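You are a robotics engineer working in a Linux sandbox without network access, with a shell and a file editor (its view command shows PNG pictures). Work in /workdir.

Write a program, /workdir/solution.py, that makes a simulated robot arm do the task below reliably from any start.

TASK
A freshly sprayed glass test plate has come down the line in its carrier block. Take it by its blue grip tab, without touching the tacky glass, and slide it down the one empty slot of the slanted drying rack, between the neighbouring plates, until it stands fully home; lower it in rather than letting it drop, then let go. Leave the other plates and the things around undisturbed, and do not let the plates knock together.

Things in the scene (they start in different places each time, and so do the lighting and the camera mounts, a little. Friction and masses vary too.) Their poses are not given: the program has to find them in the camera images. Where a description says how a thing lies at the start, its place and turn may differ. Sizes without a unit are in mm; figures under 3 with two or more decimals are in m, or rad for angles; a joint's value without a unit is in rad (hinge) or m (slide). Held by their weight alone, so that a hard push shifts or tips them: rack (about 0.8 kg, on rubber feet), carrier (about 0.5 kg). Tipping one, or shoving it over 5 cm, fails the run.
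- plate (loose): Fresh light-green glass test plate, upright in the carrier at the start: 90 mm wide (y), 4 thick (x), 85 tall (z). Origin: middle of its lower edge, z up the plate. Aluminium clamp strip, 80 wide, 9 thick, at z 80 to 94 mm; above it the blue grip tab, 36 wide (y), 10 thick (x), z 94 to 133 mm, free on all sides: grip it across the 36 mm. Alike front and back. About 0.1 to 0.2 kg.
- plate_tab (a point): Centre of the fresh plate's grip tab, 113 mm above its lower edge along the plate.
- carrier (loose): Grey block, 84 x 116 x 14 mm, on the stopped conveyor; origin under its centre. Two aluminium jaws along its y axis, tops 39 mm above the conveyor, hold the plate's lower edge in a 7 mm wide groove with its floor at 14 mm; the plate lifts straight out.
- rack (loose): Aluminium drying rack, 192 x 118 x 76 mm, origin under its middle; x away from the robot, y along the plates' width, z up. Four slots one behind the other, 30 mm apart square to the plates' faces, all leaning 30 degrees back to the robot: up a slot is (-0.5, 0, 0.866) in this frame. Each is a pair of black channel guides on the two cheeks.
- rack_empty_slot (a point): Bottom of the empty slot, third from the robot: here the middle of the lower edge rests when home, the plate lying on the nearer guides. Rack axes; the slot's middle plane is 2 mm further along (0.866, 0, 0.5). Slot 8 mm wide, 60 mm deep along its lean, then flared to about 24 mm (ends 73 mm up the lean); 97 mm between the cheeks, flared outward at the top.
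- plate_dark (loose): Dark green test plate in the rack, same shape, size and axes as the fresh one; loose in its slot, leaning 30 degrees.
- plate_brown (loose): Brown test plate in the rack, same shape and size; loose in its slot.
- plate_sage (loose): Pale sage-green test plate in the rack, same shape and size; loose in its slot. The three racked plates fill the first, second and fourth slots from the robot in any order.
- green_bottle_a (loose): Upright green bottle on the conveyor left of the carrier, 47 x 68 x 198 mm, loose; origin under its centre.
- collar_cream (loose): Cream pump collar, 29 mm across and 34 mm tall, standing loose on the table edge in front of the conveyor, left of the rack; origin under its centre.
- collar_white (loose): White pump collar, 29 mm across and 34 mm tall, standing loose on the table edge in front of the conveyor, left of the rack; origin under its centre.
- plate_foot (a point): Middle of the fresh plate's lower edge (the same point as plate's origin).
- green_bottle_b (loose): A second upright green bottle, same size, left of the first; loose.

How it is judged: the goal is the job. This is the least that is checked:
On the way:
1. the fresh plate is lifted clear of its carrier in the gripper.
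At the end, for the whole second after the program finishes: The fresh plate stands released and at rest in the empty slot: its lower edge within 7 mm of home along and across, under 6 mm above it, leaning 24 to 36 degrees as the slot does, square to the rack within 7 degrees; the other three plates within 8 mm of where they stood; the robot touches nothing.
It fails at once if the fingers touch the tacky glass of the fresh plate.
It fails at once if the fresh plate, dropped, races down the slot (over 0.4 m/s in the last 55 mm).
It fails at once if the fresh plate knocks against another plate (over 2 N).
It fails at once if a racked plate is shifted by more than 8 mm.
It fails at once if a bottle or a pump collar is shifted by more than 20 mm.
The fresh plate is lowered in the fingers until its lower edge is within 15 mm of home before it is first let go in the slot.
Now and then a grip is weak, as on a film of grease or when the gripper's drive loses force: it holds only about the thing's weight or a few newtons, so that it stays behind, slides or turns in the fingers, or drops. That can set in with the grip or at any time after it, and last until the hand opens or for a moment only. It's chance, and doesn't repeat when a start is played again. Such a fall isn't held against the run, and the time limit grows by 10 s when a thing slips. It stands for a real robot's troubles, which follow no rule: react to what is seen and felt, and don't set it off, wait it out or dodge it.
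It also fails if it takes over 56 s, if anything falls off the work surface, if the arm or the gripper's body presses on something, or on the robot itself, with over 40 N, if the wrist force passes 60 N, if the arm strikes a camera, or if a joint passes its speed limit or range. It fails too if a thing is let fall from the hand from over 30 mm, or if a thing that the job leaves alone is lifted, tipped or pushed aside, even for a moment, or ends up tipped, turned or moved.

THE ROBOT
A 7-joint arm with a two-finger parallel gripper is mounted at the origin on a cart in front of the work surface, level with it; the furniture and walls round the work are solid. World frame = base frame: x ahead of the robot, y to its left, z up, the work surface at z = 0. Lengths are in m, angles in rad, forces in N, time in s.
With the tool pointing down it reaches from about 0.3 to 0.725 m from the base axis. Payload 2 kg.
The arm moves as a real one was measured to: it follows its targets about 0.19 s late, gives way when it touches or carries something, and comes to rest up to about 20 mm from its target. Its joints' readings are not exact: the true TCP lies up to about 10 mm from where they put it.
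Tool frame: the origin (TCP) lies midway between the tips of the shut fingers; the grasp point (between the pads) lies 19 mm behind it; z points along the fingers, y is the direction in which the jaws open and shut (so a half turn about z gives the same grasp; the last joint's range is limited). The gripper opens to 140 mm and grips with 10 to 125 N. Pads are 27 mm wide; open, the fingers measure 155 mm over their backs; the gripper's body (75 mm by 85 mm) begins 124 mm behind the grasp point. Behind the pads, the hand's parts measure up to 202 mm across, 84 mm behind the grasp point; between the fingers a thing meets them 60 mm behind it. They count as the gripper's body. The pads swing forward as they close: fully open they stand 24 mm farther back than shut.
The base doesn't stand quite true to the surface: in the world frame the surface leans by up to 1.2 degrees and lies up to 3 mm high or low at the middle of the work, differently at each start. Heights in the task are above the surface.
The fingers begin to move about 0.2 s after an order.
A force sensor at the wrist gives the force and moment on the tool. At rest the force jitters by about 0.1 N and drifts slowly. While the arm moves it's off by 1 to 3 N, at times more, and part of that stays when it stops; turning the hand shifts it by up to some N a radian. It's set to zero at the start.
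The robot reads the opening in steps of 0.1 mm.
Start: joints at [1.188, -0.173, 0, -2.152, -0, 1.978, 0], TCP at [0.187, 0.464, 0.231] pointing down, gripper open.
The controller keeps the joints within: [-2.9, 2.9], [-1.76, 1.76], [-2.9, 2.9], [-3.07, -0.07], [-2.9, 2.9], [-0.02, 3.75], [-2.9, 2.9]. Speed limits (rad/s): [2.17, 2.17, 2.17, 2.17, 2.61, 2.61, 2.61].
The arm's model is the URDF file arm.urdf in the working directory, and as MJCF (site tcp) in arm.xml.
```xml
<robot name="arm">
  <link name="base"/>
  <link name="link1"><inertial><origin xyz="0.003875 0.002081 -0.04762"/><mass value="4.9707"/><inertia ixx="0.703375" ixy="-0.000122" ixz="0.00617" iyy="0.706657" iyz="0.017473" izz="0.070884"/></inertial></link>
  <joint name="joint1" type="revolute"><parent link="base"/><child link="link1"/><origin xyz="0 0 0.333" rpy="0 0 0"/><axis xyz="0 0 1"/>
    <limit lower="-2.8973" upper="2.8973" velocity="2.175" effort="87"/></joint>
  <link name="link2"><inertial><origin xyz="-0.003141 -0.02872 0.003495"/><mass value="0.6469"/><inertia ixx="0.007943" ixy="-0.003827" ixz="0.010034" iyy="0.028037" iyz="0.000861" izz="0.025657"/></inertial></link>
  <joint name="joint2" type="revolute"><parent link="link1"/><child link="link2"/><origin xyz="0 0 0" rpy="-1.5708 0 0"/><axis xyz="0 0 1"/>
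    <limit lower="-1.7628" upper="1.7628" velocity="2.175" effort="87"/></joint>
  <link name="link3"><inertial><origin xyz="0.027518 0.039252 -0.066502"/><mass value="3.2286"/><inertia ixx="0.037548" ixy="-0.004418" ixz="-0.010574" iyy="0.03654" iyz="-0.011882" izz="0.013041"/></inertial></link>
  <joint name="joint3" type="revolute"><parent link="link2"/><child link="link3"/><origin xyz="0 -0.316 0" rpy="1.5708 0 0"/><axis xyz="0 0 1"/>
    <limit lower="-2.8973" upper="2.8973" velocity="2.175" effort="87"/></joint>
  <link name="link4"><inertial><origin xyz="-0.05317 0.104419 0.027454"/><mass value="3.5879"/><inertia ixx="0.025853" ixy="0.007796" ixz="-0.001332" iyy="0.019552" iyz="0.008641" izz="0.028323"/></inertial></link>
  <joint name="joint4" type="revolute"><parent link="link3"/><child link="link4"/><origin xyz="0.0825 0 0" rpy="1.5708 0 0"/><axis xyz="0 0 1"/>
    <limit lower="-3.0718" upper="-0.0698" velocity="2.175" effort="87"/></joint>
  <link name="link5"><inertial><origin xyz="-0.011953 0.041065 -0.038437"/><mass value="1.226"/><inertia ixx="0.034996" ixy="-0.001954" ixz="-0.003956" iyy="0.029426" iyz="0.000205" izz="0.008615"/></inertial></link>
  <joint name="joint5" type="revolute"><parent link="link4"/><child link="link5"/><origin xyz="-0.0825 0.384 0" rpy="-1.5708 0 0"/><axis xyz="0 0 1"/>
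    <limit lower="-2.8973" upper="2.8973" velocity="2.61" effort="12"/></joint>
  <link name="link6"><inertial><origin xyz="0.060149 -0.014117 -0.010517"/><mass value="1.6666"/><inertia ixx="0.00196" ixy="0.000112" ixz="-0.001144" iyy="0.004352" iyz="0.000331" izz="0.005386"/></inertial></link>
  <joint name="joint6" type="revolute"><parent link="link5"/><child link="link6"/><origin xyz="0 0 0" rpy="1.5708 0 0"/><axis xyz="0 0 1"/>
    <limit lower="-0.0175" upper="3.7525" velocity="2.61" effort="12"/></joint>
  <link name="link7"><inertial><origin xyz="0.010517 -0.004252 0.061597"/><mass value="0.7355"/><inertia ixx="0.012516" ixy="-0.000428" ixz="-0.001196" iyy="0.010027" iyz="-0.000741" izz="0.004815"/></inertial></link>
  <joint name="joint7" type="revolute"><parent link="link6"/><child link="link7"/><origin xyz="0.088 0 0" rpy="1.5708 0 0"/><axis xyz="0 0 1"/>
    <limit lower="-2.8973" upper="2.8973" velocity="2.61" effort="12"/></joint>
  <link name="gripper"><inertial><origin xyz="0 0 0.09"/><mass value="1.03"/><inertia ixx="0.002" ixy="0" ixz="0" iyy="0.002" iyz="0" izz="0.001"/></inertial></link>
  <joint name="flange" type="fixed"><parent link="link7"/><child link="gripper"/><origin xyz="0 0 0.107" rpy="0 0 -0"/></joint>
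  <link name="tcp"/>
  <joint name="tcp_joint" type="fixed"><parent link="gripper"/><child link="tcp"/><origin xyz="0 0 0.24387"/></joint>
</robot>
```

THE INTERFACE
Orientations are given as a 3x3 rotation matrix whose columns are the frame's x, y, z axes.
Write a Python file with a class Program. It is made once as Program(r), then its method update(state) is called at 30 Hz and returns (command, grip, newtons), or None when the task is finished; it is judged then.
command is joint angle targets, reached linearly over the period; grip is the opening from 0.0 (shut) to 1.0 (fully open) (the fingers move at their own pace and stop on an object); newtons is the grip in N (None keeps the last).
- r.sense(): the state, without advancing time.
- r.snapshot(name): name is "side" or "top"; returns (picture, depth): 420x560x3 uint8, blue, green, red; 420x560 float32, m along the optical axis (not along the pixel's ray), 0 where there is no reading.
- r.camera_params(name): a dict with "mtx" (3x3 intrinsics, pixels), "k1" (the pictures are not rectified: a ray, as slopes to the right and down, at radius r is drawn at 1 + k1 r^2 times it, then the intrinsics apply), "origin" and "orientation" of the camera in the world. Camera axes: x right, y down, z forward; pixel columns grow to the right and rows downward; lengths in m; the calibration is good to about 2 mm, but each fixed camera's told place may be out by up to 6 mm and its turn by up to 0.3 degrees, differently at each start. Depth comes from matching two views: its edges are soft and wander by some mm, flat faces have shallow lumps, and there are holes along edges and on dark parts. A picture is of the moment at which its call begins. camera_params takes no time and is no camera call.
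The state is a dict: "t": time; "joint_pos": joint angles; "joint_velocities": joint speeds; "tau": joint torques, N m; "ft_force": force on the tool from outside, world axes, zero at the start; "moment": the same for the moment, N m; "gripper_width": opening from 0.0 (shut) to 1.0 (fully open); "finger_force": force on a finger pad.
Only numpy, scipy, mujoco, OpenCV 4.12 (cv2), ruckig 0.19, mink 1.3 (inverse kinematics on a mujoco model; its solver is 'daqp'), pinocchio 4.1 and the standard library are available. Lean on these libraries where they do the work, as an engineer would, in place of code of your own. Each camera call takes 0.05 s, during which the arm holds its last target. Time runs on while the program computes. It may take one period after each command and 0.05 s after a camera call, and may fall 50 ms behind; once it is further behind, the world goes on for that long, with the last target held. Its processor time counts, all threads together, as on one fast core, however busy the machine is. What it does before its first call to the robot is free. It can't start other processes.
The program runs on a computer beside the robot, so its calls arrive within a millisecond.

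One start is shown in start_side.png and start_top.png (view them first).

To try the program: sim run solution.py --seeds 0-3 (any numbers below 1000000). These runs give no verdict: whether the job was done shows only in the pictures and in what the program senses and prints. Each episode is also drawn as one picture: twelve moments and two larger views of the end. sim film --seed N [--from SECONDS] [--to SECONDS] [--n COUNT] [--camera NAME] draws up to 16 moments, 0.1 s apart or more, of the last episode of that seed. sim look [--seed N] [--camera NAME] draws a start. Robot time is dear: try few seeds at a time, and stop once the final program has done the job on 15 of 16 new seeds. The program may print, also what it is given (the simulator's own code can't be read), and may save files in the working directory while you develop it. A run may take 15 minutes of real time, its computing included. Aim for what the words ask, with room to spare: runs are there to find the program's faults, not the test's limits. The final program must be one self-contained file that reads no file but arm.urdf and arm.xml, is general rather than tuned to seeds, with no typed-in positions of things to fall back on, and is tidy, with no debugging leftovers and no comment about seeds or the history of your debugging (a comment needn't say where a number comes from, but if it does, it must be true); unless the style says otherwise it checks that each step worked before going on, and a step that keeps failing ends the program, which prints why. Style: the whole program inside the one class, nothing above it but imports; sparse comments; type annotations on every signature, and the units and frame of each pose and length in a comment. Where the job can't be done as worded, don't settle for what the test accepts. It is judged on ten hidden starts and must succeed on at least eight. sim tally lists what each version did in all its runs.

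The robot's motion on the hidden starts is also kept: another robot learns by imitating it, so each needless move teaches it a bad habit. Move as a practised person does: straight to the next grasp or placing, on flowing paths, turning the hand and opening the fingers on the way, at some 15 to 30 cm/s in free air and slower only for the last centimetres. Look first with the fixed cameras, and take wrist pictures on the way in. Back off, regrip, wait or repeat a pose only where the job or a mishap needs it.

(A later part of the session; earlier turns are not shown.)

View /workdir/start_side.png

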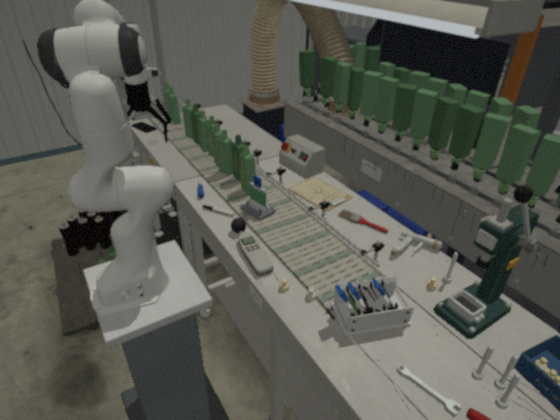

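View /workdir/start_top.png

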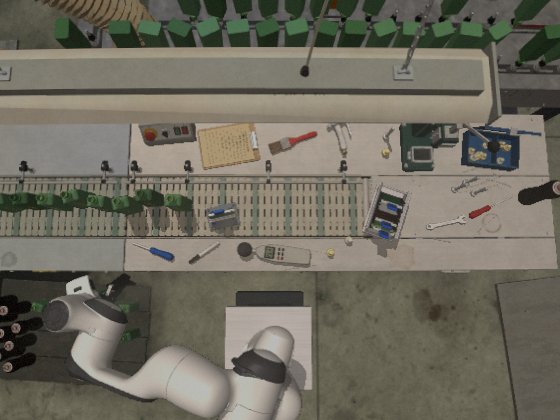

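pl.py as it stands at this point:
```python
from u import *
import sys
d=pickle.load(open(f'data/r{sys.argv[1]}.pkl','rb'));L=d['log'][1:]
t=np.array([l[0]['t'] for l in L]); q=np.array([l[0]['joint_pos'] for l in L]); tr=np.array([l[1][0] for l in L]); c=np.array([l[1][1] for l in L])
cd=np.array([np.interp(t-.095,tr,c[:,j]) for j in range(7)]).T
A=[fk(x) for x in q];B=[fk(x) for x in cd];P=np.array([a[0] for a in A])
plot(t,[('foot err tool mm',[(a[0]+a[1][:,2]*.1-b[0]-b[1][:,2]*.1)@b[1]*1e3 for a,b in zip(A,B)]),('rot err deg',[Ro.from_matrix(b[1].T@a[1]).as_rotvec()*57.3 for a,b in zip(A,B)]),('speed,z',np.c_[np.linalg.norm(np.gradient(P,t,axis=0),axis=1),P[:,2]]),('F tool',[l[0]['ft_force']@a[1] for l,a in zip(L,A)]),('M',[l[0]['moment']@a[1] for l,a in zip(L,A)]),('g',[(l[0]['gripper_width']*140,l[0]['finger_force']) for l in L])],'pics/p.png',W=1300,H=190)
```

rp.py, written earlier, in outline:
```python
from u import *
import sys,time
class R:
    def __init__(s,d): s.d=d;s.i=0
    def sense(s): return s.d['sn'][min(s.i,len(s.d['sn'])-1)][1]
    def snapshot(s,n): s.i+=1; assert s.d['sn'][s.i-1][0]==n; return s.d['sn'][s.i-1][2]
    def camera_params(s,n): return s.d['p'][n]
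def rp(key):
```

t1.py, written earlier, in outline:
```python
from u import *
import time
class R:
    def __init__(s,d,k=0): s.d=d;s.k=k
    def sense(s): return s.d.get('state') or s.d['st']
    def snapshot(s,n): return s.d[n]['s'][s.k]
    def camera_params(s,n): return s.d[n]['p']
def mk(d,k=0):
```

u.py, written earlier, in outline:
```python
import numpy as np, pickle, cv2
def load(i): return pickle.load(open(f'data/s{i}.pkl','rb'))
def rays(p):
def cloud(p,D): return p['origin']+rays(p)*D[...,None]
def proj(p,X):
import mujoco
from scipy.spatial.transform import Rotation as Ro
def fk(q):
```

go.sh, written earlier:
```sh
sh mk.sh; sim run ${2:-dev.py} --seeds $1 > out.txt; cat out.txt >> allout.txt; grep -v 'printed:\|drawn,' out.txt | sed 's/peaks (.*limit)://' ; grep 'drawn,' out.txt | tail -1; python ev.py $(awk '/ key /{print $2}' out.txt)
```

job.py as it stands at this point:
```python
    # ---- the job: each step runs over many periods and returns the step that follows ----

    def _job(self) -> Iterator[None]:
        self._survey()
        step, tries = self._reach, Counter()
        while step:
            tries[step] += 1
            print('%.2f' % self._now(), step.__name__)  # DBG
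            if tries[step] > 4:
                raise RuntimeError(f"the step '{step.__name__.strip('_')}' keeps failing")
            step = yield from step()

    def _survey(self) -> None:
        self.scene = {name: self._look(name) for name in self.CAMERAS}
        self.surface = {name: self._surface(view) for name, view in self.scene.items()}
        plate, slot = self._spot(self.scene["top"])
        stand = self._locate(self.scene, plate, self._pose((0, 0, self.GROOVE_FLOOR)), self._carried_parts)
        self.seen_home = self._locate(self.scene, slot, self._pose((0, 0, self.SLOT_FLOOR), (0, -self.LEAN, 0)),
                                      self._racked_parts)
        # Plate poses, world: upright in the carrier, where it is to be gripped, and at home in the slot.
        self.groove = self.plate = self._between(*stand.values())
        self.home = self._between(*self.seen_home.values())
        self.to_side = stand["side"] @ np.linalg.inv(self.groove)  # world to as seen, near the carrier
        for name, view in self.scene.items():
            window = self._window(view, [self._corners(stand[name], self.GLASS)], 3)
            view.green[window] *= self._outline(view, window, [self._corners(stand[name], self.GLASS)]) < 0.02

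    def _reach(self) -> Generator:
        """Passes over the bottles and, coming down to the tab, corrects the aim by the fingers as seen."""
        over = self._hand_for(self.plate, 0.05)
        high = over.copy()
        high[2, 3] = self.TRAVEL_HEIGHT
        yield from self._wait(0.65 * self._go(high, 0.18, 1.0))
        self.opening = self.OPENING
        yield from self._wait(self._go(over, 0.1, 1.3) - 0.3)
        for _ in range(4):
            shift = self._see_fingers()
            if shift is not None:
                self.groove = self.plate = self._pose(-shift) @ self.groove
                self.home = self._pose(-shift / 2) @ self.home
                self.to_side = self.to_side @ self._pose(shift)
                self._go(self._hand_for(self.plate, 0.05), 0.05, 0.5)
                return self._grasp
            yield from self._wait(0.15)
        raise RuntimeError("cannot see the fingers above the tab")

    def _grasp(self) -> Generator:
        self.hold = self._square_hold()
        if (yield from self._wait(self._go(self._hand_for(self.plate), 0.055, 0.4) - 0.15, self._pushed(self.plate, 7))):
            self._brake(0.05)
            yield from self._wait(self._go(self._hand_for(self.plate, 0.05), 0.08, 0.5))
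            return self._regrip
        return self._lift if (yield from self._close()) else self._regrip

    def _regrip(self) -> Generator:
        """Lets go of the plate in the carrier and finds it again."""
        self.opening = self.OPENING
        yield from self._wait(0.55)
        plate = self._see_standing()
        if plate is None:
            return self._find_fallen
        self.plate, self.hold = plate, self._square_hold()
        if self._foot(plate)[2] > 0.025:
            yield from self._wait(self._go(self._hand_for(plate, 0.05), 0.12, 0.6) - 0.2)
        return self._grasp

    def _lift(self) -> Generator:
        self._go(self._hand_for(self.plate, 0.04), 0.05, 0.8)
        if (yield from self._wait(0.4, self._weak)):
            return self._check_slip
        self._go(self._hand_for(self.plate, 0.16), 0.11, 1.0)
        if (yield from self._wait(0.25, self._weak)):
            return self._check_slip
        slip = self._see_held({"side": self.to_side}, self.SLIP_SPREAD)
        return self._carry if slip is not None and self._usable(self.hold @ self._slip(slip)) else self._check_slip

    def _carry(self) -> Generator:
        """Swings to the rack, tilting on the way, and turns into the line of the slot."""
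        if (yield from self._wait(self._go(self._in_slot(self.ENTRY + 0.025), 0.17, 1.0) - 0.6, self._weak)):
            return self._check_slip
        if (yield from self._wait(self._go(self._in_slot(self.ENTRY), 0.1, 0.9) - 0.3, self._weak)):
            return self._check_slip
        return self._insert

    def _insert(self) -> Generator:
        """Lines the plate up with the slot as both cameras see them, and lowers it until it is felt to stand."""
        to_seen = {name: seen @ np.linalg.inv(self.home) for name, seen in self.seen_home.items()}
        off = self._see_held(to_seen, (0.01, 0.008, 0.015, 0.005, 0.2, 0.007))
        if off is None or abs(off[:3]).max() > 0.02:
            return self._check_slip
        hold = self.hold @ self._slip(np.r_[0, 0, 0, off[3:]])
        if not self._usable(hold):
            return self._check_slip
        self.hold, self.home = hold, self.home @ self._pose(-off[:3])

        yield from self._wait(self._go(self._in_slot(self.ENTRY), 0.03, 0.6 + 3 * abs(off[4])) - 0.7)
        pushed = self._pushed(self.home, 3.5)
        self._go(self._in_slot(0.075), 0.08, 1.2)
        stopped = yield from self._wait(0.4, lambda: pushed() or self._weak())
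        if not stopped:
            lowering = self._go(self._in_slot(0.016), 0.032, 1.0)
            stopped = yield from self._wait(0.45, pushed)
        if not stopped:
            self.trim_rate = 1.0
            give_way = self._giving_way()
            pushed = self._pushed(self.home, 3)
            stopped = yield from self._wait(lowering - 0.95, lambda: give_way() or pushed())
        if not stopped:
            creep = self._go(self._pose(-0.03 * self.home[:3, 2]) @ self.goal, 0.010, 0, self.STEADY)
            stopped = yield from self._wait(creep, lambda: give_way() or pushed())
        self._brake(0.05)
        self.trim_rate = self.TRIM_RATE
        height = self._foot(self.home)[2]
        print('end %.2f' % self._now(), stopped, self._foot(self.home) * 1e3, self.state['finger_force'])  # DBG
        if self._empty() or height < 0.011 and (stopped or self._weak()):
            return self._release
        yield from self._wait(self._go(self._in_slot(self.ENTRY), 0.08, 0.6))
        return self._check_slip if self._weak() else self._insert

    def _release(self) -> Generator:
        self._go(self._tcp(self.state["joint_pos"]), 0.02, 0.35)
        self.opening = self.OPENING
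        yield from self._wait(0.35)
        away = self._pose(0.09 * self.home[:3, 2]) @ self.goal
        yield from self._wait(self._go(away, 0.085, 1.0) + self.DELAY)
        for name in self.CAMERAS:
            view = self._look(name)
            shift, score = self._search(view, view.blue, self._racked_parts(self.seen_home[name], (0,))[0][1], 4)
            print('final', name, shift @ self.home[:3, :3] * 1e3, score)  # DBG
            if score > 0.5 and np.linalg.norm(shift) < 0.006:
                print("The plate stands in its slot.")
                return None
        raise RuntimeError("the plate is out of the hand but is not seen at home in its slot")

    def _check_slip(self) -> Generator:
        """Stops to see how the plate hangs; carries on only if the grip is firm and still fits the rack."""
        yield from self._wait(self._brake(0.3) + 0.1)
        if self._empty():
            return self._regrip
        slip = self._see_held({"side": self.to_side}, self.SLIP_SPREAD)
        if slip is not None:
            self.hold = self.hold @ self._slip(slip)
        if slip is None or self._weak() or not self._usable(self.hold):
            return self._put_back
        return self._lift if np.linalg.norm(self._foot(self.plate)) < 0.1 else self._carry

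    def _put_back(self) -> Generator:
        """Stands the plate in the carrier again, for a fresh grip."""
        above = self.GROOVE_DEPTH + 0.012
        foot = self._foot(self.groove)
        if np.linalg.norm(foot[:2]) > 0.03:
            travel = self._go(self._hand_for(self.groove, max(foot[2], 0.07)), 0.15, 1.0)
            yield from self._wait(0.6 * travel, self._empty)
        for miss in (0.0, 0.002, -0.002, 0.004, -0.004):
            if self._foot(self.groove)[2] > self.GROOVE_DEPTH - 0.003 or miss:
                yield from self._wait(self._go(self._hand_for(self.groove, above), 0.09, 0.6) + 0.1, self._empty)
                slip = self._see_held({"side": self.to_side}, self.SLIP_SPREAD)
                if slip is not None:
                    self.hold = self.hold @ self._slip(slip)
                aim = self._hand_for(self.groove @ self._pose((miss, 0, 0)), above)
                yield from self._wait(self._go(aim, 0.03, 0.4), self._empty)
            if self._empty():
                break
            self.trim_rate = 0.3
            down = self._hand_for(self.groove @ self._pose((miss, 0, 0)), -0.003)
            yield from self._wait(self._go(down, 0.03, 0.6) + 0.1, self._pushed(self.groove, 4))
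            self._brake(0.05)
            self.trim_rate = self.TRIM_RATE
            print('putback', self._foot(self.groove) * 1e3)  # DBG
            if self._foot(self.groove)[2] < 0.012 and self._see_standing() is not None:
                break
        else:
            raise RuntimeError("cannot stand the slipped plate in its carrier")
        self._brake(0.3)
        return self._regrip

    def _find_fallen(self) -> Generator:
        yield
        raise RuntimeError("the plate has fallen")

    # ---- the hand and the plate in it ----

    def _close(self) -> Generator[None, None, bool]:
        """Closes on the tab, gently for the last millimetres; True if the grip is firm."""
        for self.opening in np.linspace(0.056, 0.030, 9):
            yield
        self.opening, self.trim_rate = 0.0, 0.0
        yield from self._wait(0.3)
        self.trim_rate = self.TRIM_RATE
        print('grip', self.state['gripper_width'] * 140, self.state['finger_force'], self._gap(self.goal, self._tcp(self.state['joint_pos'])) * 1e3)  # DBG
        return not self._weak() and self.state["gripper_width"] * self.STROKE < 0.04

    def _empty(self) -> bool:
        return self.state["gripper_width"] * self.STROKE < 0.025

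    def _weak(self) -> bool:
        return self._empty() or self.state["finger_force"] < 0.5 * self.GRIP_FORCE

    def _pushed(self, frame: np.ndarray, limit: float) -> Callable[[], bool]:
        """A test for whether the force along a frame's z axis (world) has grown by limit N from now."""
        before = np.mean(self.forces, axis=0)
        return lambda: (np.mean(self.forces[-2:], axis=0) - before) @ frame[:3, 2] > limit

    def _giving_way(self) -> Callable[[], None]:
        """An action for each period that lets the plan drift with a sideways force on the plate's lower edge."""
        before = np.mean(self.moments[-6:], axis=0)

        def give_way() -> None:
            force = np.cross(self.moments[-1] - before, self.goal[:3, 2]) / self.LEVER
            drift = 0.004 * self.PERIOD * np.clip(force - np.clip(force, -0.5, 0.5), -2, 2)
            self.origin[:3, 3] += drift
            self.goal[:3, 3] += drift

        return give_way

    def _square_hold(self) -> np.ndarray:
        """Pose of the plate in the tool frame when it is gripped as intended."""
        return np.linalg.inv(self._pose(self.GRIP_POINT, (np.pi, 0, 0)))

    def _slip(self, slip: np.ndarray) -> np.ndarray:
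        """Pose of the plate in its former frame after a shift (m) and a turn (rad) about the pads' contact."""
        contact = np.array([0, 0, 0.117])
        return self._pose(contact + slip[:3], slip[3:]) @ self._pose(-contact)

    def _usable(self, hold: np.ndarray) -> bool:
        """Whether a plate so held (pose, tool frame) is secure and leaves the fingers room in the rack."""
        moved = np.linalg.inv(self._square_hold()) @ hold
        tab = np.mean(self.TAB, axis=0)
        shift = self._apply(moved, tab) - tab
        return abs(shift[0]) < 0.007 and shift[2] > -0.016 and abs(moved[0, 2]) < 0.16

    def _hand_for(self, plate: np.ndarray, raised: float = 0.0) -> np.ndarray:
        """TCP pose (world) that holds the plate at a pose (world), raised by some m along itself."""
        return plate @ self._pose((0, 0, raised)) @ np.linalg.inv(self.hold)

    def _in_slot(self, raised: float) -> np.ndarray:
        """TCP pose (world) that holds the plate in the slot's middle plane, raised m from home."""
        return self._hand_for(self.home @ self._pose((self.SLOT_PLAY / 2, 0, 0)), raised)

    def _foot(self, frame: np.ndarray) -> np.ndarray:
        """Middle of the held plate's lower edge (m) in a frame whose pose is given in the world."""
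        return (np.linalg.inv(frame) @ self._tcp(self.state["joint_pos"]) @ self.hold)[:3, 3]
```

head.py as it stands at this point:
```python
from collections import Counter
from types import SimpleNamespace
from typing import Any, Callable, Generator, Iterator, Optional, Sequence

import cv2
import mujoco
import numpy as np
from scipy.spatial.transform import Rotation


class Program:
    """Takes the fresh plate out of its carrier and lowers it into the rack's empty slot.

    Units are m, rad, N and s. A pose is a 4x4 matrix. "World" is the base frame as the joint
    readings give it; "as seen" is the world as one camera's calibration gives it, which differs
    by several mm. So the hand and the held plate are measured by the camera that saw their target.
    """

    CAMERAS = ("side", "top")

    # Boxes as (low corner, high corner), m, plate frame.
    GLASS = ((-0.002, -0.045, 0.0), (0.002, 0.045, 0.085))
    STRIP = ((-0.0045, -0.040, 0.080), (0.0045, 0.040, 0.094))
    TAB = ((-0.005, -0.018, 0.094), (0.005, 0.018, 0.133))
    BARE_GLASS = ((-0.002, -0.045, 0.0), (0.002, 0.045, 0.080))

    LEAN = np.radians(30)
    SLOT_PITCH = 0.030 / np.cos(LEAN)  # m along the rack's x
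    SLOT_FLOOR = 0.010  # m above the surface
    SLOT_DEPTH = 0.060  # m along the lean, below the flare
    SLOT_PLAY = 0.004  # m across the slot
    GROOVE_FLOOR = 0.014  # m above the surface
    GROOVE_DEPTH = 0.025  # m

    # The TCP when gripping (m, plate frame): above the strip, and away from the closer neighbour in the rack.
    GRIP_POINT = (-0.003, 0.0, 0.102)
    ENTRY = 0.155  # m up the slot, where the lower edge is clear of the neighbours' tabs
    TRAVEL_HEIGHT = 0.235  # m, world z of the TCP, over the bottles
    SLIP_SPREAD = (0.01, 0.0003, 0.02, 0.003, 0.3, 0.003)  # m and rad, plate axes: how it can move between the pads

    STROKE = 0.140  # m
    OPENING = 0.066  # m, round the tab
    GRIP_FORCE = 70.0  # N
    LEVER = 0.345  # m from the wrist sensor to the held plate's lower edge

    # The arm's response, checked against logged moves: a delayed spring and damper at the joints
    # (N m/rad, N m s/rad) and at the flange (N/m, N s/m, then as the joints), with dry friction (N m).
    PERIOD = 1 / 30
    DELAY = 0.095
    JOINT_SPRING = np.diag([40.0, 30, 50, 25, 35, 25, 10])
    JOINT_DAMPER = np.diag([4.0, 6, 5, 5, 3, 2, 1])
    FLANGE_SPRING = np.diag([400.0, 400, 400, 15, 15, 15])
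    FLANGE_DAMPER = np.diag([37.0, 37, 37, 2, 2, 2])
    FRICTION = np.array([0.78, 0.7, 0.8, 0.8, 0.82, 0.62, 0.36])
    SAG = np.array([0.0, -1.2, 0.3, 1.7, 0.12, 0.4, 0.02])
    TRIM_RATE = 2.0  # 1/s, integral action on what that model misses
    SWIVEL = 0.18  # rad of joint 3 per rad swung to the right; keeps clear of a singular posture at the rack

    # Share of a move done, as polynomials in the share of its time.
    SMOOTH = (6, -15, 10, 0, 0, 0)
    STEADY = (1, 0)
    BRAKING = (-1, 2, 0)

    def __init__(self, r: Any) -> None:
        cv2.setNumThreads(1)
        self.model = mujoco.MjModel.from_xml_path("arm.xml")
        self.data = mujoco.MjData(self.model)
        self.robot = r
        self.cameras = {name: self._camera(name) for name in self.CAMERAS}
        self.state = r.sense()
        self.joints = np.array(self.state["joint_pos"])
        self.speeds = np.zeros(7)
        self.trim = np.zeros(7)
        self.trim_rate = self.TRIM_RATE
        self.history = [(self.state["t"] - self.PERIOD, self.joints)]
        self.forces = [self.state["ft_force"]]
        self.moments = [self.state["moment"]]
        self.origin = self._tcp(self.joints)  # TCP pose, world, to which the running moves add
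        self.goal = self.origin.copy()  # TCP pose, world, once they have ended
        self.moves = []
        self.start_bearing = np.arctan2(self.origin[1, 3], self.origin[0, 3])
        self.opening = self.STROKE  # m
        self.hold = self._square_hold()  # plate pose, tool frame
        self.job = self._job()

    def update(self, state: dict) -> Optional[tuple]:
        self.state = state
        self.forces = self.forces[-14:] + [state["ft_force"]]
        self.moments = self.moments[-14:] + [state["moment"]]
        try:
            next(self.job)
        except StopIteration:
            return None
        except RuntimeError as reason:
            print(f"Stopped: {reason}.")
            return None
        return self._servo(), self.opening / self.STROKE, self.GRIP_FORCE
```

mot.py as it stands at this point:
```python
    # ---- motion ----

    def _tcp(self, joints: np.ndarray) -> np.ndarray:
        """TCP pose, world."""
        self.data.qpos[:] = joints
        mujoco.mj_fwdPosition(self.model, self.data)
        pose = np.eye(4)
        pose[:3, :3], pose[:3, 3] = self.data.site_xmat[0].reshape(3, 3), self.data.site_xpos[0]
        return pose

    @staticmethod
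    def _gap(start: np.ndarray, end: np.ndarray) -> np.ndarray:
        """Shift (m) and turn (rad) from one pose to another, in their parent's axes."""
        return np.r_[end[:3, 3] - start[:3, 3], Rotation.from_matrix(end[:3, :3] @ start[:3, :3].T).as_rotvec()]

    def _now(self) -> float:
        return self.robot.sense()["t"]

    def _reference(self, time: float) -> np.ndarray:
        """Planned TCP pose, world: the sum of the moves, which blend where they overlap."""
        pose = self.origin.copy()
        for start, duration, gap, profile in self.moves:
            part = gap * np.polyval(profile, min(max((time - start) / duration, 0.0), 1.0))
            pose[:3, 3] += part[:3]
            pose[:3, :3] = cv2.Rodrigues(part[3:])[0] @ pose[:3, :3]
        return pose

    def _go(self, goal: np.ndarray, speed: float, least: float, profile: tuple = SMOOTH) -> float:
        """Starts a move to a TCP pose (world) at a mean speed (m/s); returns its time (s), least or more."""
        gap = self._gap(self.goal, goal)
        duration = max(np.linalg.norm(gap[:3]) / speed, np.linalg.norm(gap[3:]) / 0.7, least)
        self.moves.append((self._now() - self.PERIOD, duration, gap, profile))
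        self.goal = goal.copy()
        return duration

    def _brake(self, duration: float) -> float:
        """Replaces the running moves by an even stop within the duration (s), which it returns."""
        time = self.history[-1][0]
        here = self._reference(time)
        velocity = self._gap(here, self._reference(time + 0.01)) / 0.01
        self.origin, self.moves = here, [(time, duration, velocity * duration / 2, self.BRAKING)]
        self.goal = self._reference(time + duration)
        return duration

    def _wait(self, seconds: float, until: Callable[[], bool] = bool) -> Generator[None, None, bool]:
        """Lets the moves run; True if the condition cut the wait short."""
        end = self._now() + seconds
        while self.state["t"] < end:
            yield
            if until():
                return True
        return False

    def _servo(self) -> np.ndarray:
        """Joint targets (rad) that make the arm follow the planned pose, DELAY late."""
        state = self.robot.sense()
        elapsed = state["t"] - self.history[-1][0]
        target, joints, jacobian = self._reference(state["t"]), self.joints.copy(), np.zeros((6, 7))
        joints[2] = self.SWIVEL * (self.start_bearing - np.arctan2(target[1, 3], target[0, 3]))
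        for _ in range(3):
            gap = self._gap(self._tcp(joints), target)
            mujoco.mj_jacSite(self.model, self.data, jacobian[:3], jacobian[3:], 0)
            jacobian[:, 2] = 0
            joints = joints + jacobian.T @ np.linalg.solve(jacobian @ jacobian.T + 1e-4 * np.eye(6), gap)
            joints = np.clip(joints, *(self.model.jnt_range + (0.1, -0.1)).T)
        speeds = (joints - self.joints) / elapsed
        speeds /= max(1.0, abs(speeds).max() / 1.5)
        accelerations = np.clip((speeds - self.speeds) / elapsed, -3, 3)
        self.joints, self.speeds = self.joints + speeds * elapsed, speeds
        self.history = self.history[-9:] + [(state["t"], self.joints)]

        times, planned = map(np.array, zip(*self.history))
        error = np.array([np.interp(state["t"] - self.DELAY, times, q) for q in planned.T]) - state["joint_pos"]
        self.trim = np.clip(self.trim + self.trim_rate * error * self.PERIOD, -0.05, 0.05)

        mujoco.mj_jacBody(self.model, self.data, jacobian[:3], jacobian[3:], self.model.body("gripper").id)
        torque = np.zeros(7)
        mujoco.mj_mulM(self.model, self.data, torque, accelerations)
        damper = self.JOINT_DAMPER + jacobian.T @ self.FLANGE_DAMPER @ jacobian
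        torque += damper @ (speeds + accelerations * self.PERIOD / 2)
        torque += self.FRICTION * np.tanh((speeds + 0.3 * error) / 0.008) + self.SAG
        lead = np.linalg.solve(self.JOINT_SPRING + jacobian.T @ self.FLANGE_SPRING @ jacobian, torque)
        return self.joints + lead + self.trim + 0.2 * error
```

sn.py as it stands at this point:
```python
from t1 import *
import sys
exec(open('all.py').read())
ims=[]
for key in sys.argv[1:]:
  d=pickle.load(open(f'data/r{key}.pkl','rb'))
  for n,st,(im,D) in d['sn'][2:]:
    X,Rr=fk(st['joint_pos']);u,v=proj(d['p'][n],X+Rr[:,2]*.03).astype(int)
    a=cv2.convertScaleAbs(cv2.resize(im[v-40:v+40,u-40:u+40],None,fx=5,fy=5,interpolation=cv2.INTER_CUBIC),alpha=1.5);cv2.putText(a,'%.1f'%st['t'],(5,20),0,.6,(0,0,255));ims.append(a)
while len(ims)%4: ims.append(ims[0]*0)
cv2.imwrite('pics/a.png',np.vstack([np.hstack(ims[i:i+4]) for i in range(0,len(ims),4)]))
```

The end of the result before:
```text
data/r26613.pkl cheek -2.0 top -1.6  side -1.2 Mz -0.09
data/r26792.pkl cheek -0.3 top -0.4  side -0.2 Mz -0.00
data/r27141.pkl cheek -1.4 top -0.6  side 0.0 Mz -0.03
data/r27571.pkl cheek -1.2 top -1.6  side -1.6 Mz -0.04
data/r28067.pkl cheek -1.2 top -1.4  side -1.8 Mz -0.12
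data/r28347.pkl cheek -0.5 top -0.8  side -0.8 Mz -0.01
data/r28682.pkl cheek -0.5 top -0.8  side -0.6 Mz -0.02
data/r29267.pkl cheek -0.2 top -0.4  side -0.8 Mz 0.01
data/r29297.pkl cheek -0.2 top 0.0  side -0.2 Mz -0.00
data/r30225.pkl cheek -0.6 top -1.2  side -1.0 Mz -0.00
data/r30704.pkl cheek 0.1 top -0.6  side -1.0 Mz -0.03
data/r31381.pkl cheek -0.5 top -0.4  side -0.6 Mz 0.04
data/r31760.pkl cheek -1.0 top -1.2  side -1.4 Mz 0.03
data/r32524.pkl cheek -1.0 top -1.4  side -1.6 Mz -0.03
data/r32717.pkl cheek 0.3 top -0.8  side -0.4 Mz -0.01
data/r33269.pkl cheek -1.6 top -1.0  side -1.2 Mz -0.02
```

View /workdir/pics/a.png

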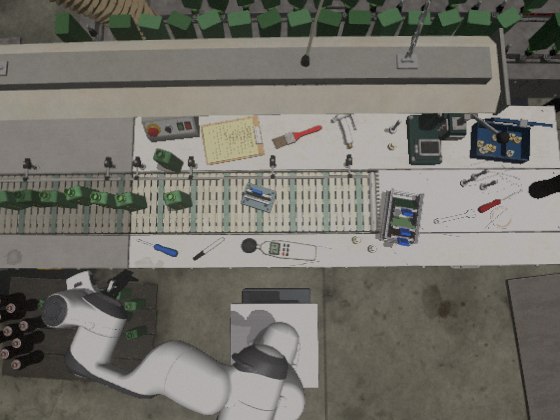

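```bash
cd /workdir; python - <<'E'
s=open('vis.py').read()
s+='''    def _square_to_cheeks(self, home: dict) -> dict:
        """Turns the slot's poses (as seen) about the row of tabs until they run with the rack's long edges."""
        view, band = self.scene["top"], np.arange(0.042, 0.070, 0.001)
        grid = np.stack(np.meshgrid(np.arange(-0.11, 0.035, 0.002), np.r_[band, -band], 0.06), -1).reshape(-1, 3)
        level, tabs = self._pose(turn=(0, self.LEAN, 0)), np.array([-0.08, 0, 0])

        def turned(yaw: float) -> np.ndarray:
            return level @ self._pose(tabs, (0, 0, yaw)) @ self._pose(-tabs)

        def sharpness(yaw: float) -> float:
            pixels = self._project(view, self._apply(home["top"] @ turned(yaw), grid)).astype(np.float32)
            strips = cv2.remap(view.grey, pixels.reshape(2 * len(band), -1, 2), None, cv2.INTER_CUBIC)
            return (np.diff(strips.mean(1).reshape(2, -1)) ** 2).sum()

        best = max(np.radians(np.arange(-4, 4, 0.2)), key=sharpness)
        print('cheeks', np.degrees(best).round(1))  # DBG
        return {name: pose @ turned(best) @ level.T for name, pose in home.items()}

'''
open('vis.py','w').write(s)
s=open('vis2.py').read()
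s+='''    def _see_racked(self) -> Optional[float]:
        """How far (m) up the slot from home the released plate stands; None if it is not in the slot."""
        heights = np.r_[np.arange(-0.004, 0.03, 0.002), 1.0]
        errors = np.zeros(len(heights))
        for name, home in self.seen_home.items():
            view = self._look(name)
            fingers = self._fingers(home @ np.linalg.inv(self.home) @ view.hand, view.opening)
            fresh, *others = self._racked_parts(home, (0, -1, 1))[0][1]
            window = self._window(view, others, 6)
            for i, height in enumerate(heights):
                cover = self._outline(view, window, others + [fresh + height * home[:3, 2]], fingers)
                errors[i] += (self._mismatch(view.blue[window], cover) ** 2).sum()
        print('racked', heights[errors.argmin()] * 1e3, errors.min() / errors[-1])  # DBG
        return heights[errors.argmin()] if errors.min() < 0.8 * errors[-1] else None

'''
s=s.replace("0.002), 1.0]","0.002), 0.15]  # the last stands for an empty slot")
open('vis2.py','w').write(s)

s=open('job.py').read()
s=s.replace('''        self.seen_home = self._locate(self.scene, slot, self._pose((0, 0, self.SLOT_FLOOR), (0, -self.LEAN, 0)),
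                                      self._racked_parts)
''','''        leaning = self._pose((0, 0, self.SLOT_FLOOR), (0, -self.LEAN, 0))
        self.seen_home = self._square_to_cheeks(self._locate(self.scene, slot, leaning, self._racked_parts))
''')
s=s.replace(", self._weak))",", self._slipped))")
a=s.index("    def _insert");b=s.index("    def _find_fallen")
s=s[:a]+'''    def _insert(self) -> Generator:
        """Lines the plate up with the slot as both cameras see them, and lowers it until it is felt to stand."""
        self.dipped = self._weak()
        to_seen = {name: seen @ np.linalg.inv(self.home) for name, seen in self.seen_home.items()}
        off = self._see_held(to_seen, (0.01, 0.008, 0.015, 0.005, 0.2, 0.012))
        if off is None or abs(off[:3]).max() > 0.022:
            return self._withdraw
        hold = self.hold @ self._slip(np.r_[0, 0, 0, off[3:]])
        if self.dipped or not self._usable(hold):
            return self._withdraw
        self.hold, self.home = hold, self.home @ self._pose(-off[:3])
        height = max(self._foot(self.home, self.goal)[2], self.MOUTH + 0.012)
        lining_up = self._go(self._in_slot(height), 0.03, 0.6 + 3 * abs(off[4]))
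        yield from self._wait(lining_up - (0.7 if height > 0.14 else 0.0))

        yield from self._lower(self.home, self.SLOT_PACE,
                               lambda: self._empty() or self.dipped and self._foot(self.home)[2] > self.MOUTH)
        height = self._foot(self.home)[2]
        print('end %.2f' % self._now(), self.dipped, self._foot(self.home) * 1e3, self.state['finger_force'])  # DBG
        if self._empty() or height < 0.012:
            return self._release
        if self.dipped and height < self.MOUTH:
            # It slid in the fingers, so it may have reached the bottom ahead of them.
            standing = self._see_racked()
            if self._weak() or standing is not None and standing < 0.008:
                return self._release
        if self._weak():
            return self._withdraw
        height = max(self._foot(self.home, self.goal)[2], self.MOUTH + 0.025)
        yield from self._wait(self._go(self._in_slot(height), 0.06, 0.3))
        return self._insert

    def _release(self) -> Generator:
        self._go(self._tcp(self.state["joint_pos"]), 0.02, 0.35)
        self.opening = self.OPENING
        if not (yield from self._wait(1.5, lambda: self.state["gripper_width"] * self.STROKE > 0.05)):
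            raise RuntimeError("the fingers do not open")
        away = self._pose(0.09 * self.home[:3, 2]) @ self.goal
        yield from self._wait(self._go(away, 0.085, 1.0) + self.DELAY)
        standing = self._see_racked()
        if standing is None or standing > 0.007:
            raise RuntimeError("the plate is out of the hand but is not seen at home in its slot")
        print("The plate stands in its slot.")

    def _withdraw(self) -> Generator:
        """Draws the plate up the slot's line until it could swing clear of its neighbours."""
        yield from self._wait(self._go(self._in_slot(self.ENTRY + 0.035), 0.1, 0.6) - 0.2)
        return self._check_slip

    def _check_slip(self) -> Generator:
        """Stops to see how the plate hangs; carries on only if the grip is firm and still fits the rack."""
        yield from self._wait(self._brake(0.3))
        if self._empty():
            return self._regrip
        self.dipped = self._weak()
        if not self._update_hold() or self.dipped or not self._usable(self.hold):
            return self._put_back
        return self._lift if self._foot(self.groove)[2] < 0.05 else self._carry

    def _put_back(self) -> Generator:
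        """Stands the plate in the carrier again, for a fresh grip."""
        above = self.GROOVE_DEPTH + 0.012
        foot = self._foot(self.groove)
        if np.linalg.norm(foot[:2]) > 0.03:
            travel = self._go(self._hand_for(self.groove, max(foot[2], 0.07)), 0.15, 1.0)
            yield from self._wait(0.6 * travel, self._empty)
        for miss in (0.0, 0.002, -0.002, 0.004, -0.004):
            if not self._empty() and (miss or self._foot(self.groove)[2] > self.GROOVE_DEPTH - 0.003):
                yield from self._wait(self._go(self._hand_for(self.groove, above), 0.09, 0.6) + 0.1, self._empty)
                self._update_hold()
                aim = self._hand_for(self.groove @ self._pose((miss, 0, 0)), above)
                yield from self._wait(self._go(aim, 0.03, 0.4), self._empty)
            yield from self._lower(self.groove, self.GROOVE_PACE, self._empty)
            print('putback', self._foot(self.groove) * 1e3)  # DBG
            if self._empty() or self._see_standing() is not None:
                return self._regrip
        raise RuntimeError("cannot stand the slipped plate in its carrier")

'''+s[b:]
a=s.index("    def _giving_way");b=s.index("    def _square_hold")
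s=s[:a]+'''    def _lower(self, seat: np.ndarray, pace: tuple, abort: Callable[[], bool]) -> Iterator[None]:
        """Slides the plate down to a seat (plate pose, world) until it is felt to stand or to be blocked.

        The hand slows when resisted, and gives way to what the guides do to the lower edge.
        """
        up, speed, blocked = seat[:3, 2], 0.0, 0.0
        free_force, free_moment = np.mean(self.forces, axis=0), np.mean(self.moments[-6:], axis=0)
        while not abort() and blocked < 1.0:
            height = self._foot(seat, self.goal)[2]
            if height > self.MOUTH + 0.008:
                free_force, free_moment = np.mean(self.forces, axis=0), np.mean(self.moments[-6:], axis=0)
            push = (np.mean(self.forces[-2:], axis=0) - free_force) @ up
            if push > 7 or push > 2.8 and height < 0.010 or height < -0.012:
                break
            moment = self.moments[-1] - free_moment
            sideways, twist = np.cross(up, moment) / self.LEVER, moment @ up
            drift = 0.004 * np.clip(sideways - np.clip(sideways, -0.5, 0.5), -2, 2)
            spin = 0.4 * np.clip(twist - np.clip(twist, -0.05, 0.05), -0.2, 0.2)
            wanted = np.interp(height, *pace) * np.clip((4 - push) / 2, 0, 1)
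            speed = min(wanted, speed + 0.3 * self.PERIOD)
            blocked += self.PERIOD * (push > 3.5)
            self._nudge((drift - speed * up) * self.PERIOD, spin * up * self.PERIOD)
            yield
        self._brake(0.2)

    def _update_hold(self) -> bool:
        """Measures how the plate sits in the fingers; False if it is not seen."""
        slip = self._see_held({"side": self.to_side}, self.SLIP_SPREAD)
        if slip is not None:
            self.hold = self.hold @ self._slip(slip)
        return slip is not None

'''+s[b:]
s=s.replace('''0.5 * self.GRIP_FORCE
''','''0.8 * self.GRIP_FORCE

    def _slipped(self) -> bool:
        return self.dipped
''')
s=s.replace('''    def _foot(self, frame: np.ndarray) -> np.ndarray:
        """Middle of the held plate's lower edge (m) in a frame whose pose is given in the world."""
        return (np.linalg.inv(frame) @ self._tcp(self.state["joint_pos"]) @ self.hold)[:3, 3]''','''    def _foot(self, frame: np.ndarray, hand: Optional[np.ndarray] = None) -> np.ndarray:
        """Middle of the held plate's lower edge (m) in a frame (world), for the present or a given TCP pose (world)."""
        hand = self._tcp(self.state["joint_pos"]) if hand is None else hand
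        return (np.linalg.inv(frame) @ hand @ self.hold)[:3, 3]''')
s=s.replace("        self.trim_rate = self.TRIM_RATE\n        print('grip'","        self.trim_rate, self.dipped = self.TRIM_RATE, False\n        print('grip'")
s=s.replace('''turns into the line of the slot."""
''','''turns into the line of the slot."""
        low = 0.16 - self._foot(self.groove, self.goal)[2]
        if low > 0.005:
            self._go(self._pose((0, 0, low)) @ self.goal, 0.11, 0.6)
''')
open('job.py','w').write(s)
s=open('mot.py').read()
s=s.replace("    def _brake",'''    def _nudge(self, shift: np.ndarray, turn: np.ndarray) -> None:
        """Shifts (m) and turns (rad) the whole plan at once, in world axes."""
        for pose in (self.origin, self.goal):
            pose[:3, 3] += shift
            pose[:3, :3] = cv2.Rodrigues(turn)[0] @ pose[:3, :3]

    def _brake''')
s=s.replace('''        for pose in (self.origin, self.goal):
            pose[:3, 3] += shift
            pose[:3, :3] = cv2.Rodrigues(turn)[0] @ pose[:3, :3]
''','''        turned = cv2.Rodrigues(turn)[0]
        for pose in (self.origin, self.goal):
            pose[:3, 3] += shift
            pose[:3, :3] = turned @ pose[:3, :3]
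        for _, _, gap, _ in self.moves:
            gap[3:] = turned @ gap[3:]
''')
open('mot.py','w').write(s)
s=open('head.py').read()
s=s.replace("    TRAVEL_H","""    MOUTH = 0.075  # m up the slot, just above the flare
    # Heights of the lower edge above its seat (m) and the speeds of lowering there (m/s).
    SLOT_PACE = ((0.009, 0.028, 0.045, 0.058, 0.082, 0.115), (0.01, 0.055, 0.055, 0.04, 0.04, 0.11))
    GROOVE_PACE = ((0.004, 0.015, 0.024), (0.015, 0.04, 0.025))
    TRAVEL_H""",1).replace("        self.job =","        self.dipped = False  # whether the grip has weakened since the plate was last measured\n        self.job =").replace("        try:","        self.dipped = self.dipped or self._weak()\n        try:")
open('head.py','w').write(s)
E
sh go.sh 15; python pl.py 28067
```

View /workdir/pics/p.png

```text
seed 15: ran (18.23 s)
   {'wrist_N': 4.04, 'joint_speed': 0.49}
    cheeks -1.6
    0.10 _reach
    fingers 0.8568239808082581 [-9.7  2.9  3.1] 94
    3.12 _grasp
    grip 33.809999999999995 68.61990669822717 [ 1.5 -1.3  0.4  0.4 -2.5 -1.8]
    4.48 _lift
    4.68 _check_slip
    held 5.03 0.83 [-6.4  0.   1.6] [ 0.  -3.5 -0. ]
    5.03 _put_back
    putback [ 1.6 -0.3  9.4]
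    standing 5.45 0.7047362121311093 [-1.3  2.1 -4.3]
    5.45 _regrip
    standing 6.0667 0.6887352429384768 [-0.9  2.3 -8.2]
    6.07 _grasp
    grip 33.809999999999995 68.48450149212937 [ 0.5  0.2  0.3 -0.8 -4.8  0.3]
    6.93 _lift
    held 7.65 0.92 [ 3.2 -0.   1.7] [-0.   2.1 -0. ]
    7.65 _carry
    9.88 _check_slip
    held 10.27 0.79 [-3.2 -0.  11. ] [ 0.   0.5 -0.1]
    10.27 _carry
    11.27 _insert
    held 11.37 0.78 [  1.7   7.4 -10. ] [ 0.2  2.7 -1.7]
    end 15.27 False [ 3.4 -0.7  1.6] 72.44759068156966
    15.27 _release
    racked 0.0 0.46968275910062884
    The plate stands in its slot.
    key 28067
1 run
seed 15 drawn, picture: /workdir/pics/film_34_15.png
cheeks -1.6
28067 side moved [0.1 0.1 0.2] fresh [0.4 0.  0.2] top moved [1.6 0.1] fresh [ 0.2  1.4 -0.4] vmax j7 -1.27 at 9.4
```

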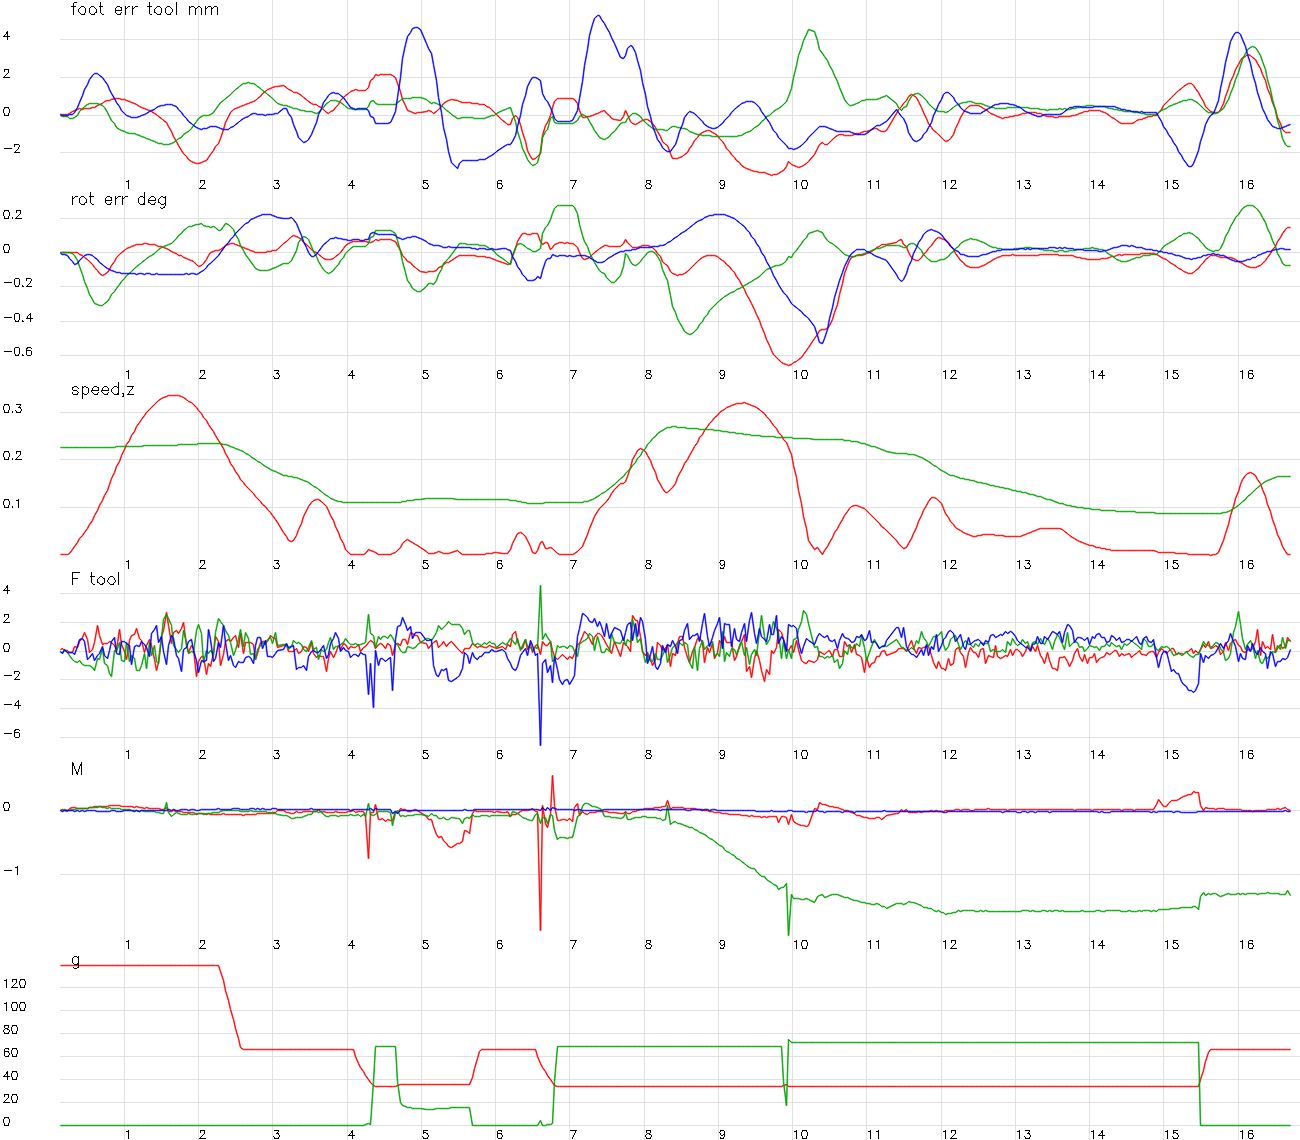

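```bash
cd /workdir; python - <<'E'
from rp import *
p,V,d=rp('28067');np.set_printoptions(precision=2)
for l in d['log']:
    s=l[0]
    if 4.1<s['t']<4.42 or 6.45<s['t']<6.9: print('%.2f w %.1f ff %.1f'%(s['t'],s['gripper_width']*140,s['finger_force']),s['ft_force']@p.groove[:3,:3],s['moment']@p.groove[:3,:3],(inv(p.groove)@p._tcp(s['joint_pos']))[:3,3]*1e3)
E
sed -i 's/from t1 import/from u import/' sn.py; python sn.py 28067
```

View /workdir/pics/a.png

```text
cheeks -1.6
4.12 w 60.1 ff 0.0 [ 0.26 -0.5   0.2 ] [-0.03  0.07 -0.01] [ 8.38  0.22 98.64]
4.15 w 53.8 ff 0.0 [ 0.48 -0.4   0.36] [-0.02  0.07 -0.02] [ 8.36  0.21 98.62]
4.18 w 50.0 ff 0.0 [-0.03 -0.46  0.07] [-0.02  0.09 -0.02] [ 8.35  0.23 98.62]
4.22 w 46.7 ff 0.0 [ 0.23 -0.54  0.25] [-0.01  0.07 -0.02] [ 8.36  0.23 98.62]
4.25 w 43.5 ff 0.2 [ 0.31 -0.63  0.2 ] [-0.09  0.1  -0.01] [ 8.35  0.22 98.61]
4.28 w 40.2 ff 1.5 [ 0.56 -2.54  3.03] [-0.75 -0.11 -0.01] [ 8.48  0.09 98.72]
4.32 w 37.0 ff 0.1 [ 0.74 -1.24  0.86] [-0.03  0.06 -0.03] [ 8.79 -0.19 99.03]
4.35 w 34.9 ff 38.1 [ 0.59 -1.08  3.93] [-0.03  0.07  0.  ] [ 8.87 -0.25 99.09]
4.38 w 33.8 ff 68.6 [ 0.21 -0.24 -0.05] [ 0.09  0.06 -0.03] [ 9.03 -0.11 99.41]
4.42 w 33.8 ff 68.8 [ 0.44 -1.02  0.96] [-0.14  0.01 -0.02] [ 9.   -0.06 99.41]
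6.47 w 66.0 ff 0.0 [ 0.55 -0.23 -0.72] [ 0.02  0.16 -0.02] [ 3.39  5.22 97.2 ]
6.50 w 66.0 ff 0.0 [-0.06 -0.04 -0.41] [ 0.03  0.16 -0.02] [ 3.19  5.38 96.95]
6.53 w 66.0 ff 0.0 [ 0.39 -0.24  0.33] [-0.02  0.06 -0.02] [ 3.21  5.37 96.94]
6.57 w 60.1 ff 0.0 [ 0.49 -0.19  0.19] [-0.01  0.05 -0.02] [ 3.3   5.24 96.98]
6.60 w 53.9 ff 3.8 [-0.29 -4.6   6.51] [-1.88  0.19 -0.02] [ 3.47  4.77 97.09]
6.63 w 50.0 ff 0.0 [ 0.63 -0.83  0.86] [ 0.08  0.11 -0.04] [ 4.24  4.02 97.78]
6.67 w 46.7 ff 0.0 [ 0.39 -1.25  0.58] [-0.2   0.11 -0.01] [ 4.7   3.71 98.12]
6.70 w 43.5 ff 0.6 [ 0.4  -0.96  1.49] [-0.26  0.21 -0.05] [ 4.86  3.58 98.2 ]
6.73 w 40.2 ff 0.0 [ 0.69 -0.7   1.01] [-0.06  0.06 -0.01] [ 5.16  3.06 98.52]
6.77 w 37.0 ff 1.4 [0.04 0.72 2.15] [ 0.56  0.08 -0.04] [ 5.5   2.95 98.81]
6.80 w 34.8 ff 37.6 [-0.36  0.58  0.34] [ 0.08  0.32 -0.03] [ 5.76  3.22 99.13]
6.83 w 33.8 ff 68.5 [-0.61 -0.41  1.27] [-0.16  0.45 -0.02] [ 5.91  3.3  99.27]
6.87 w 33.8 ff 68.5 [-0.46 -0.28  1.93] [-0.16  0.42 -0.01] [ 5.93  3.29 99.28]
```

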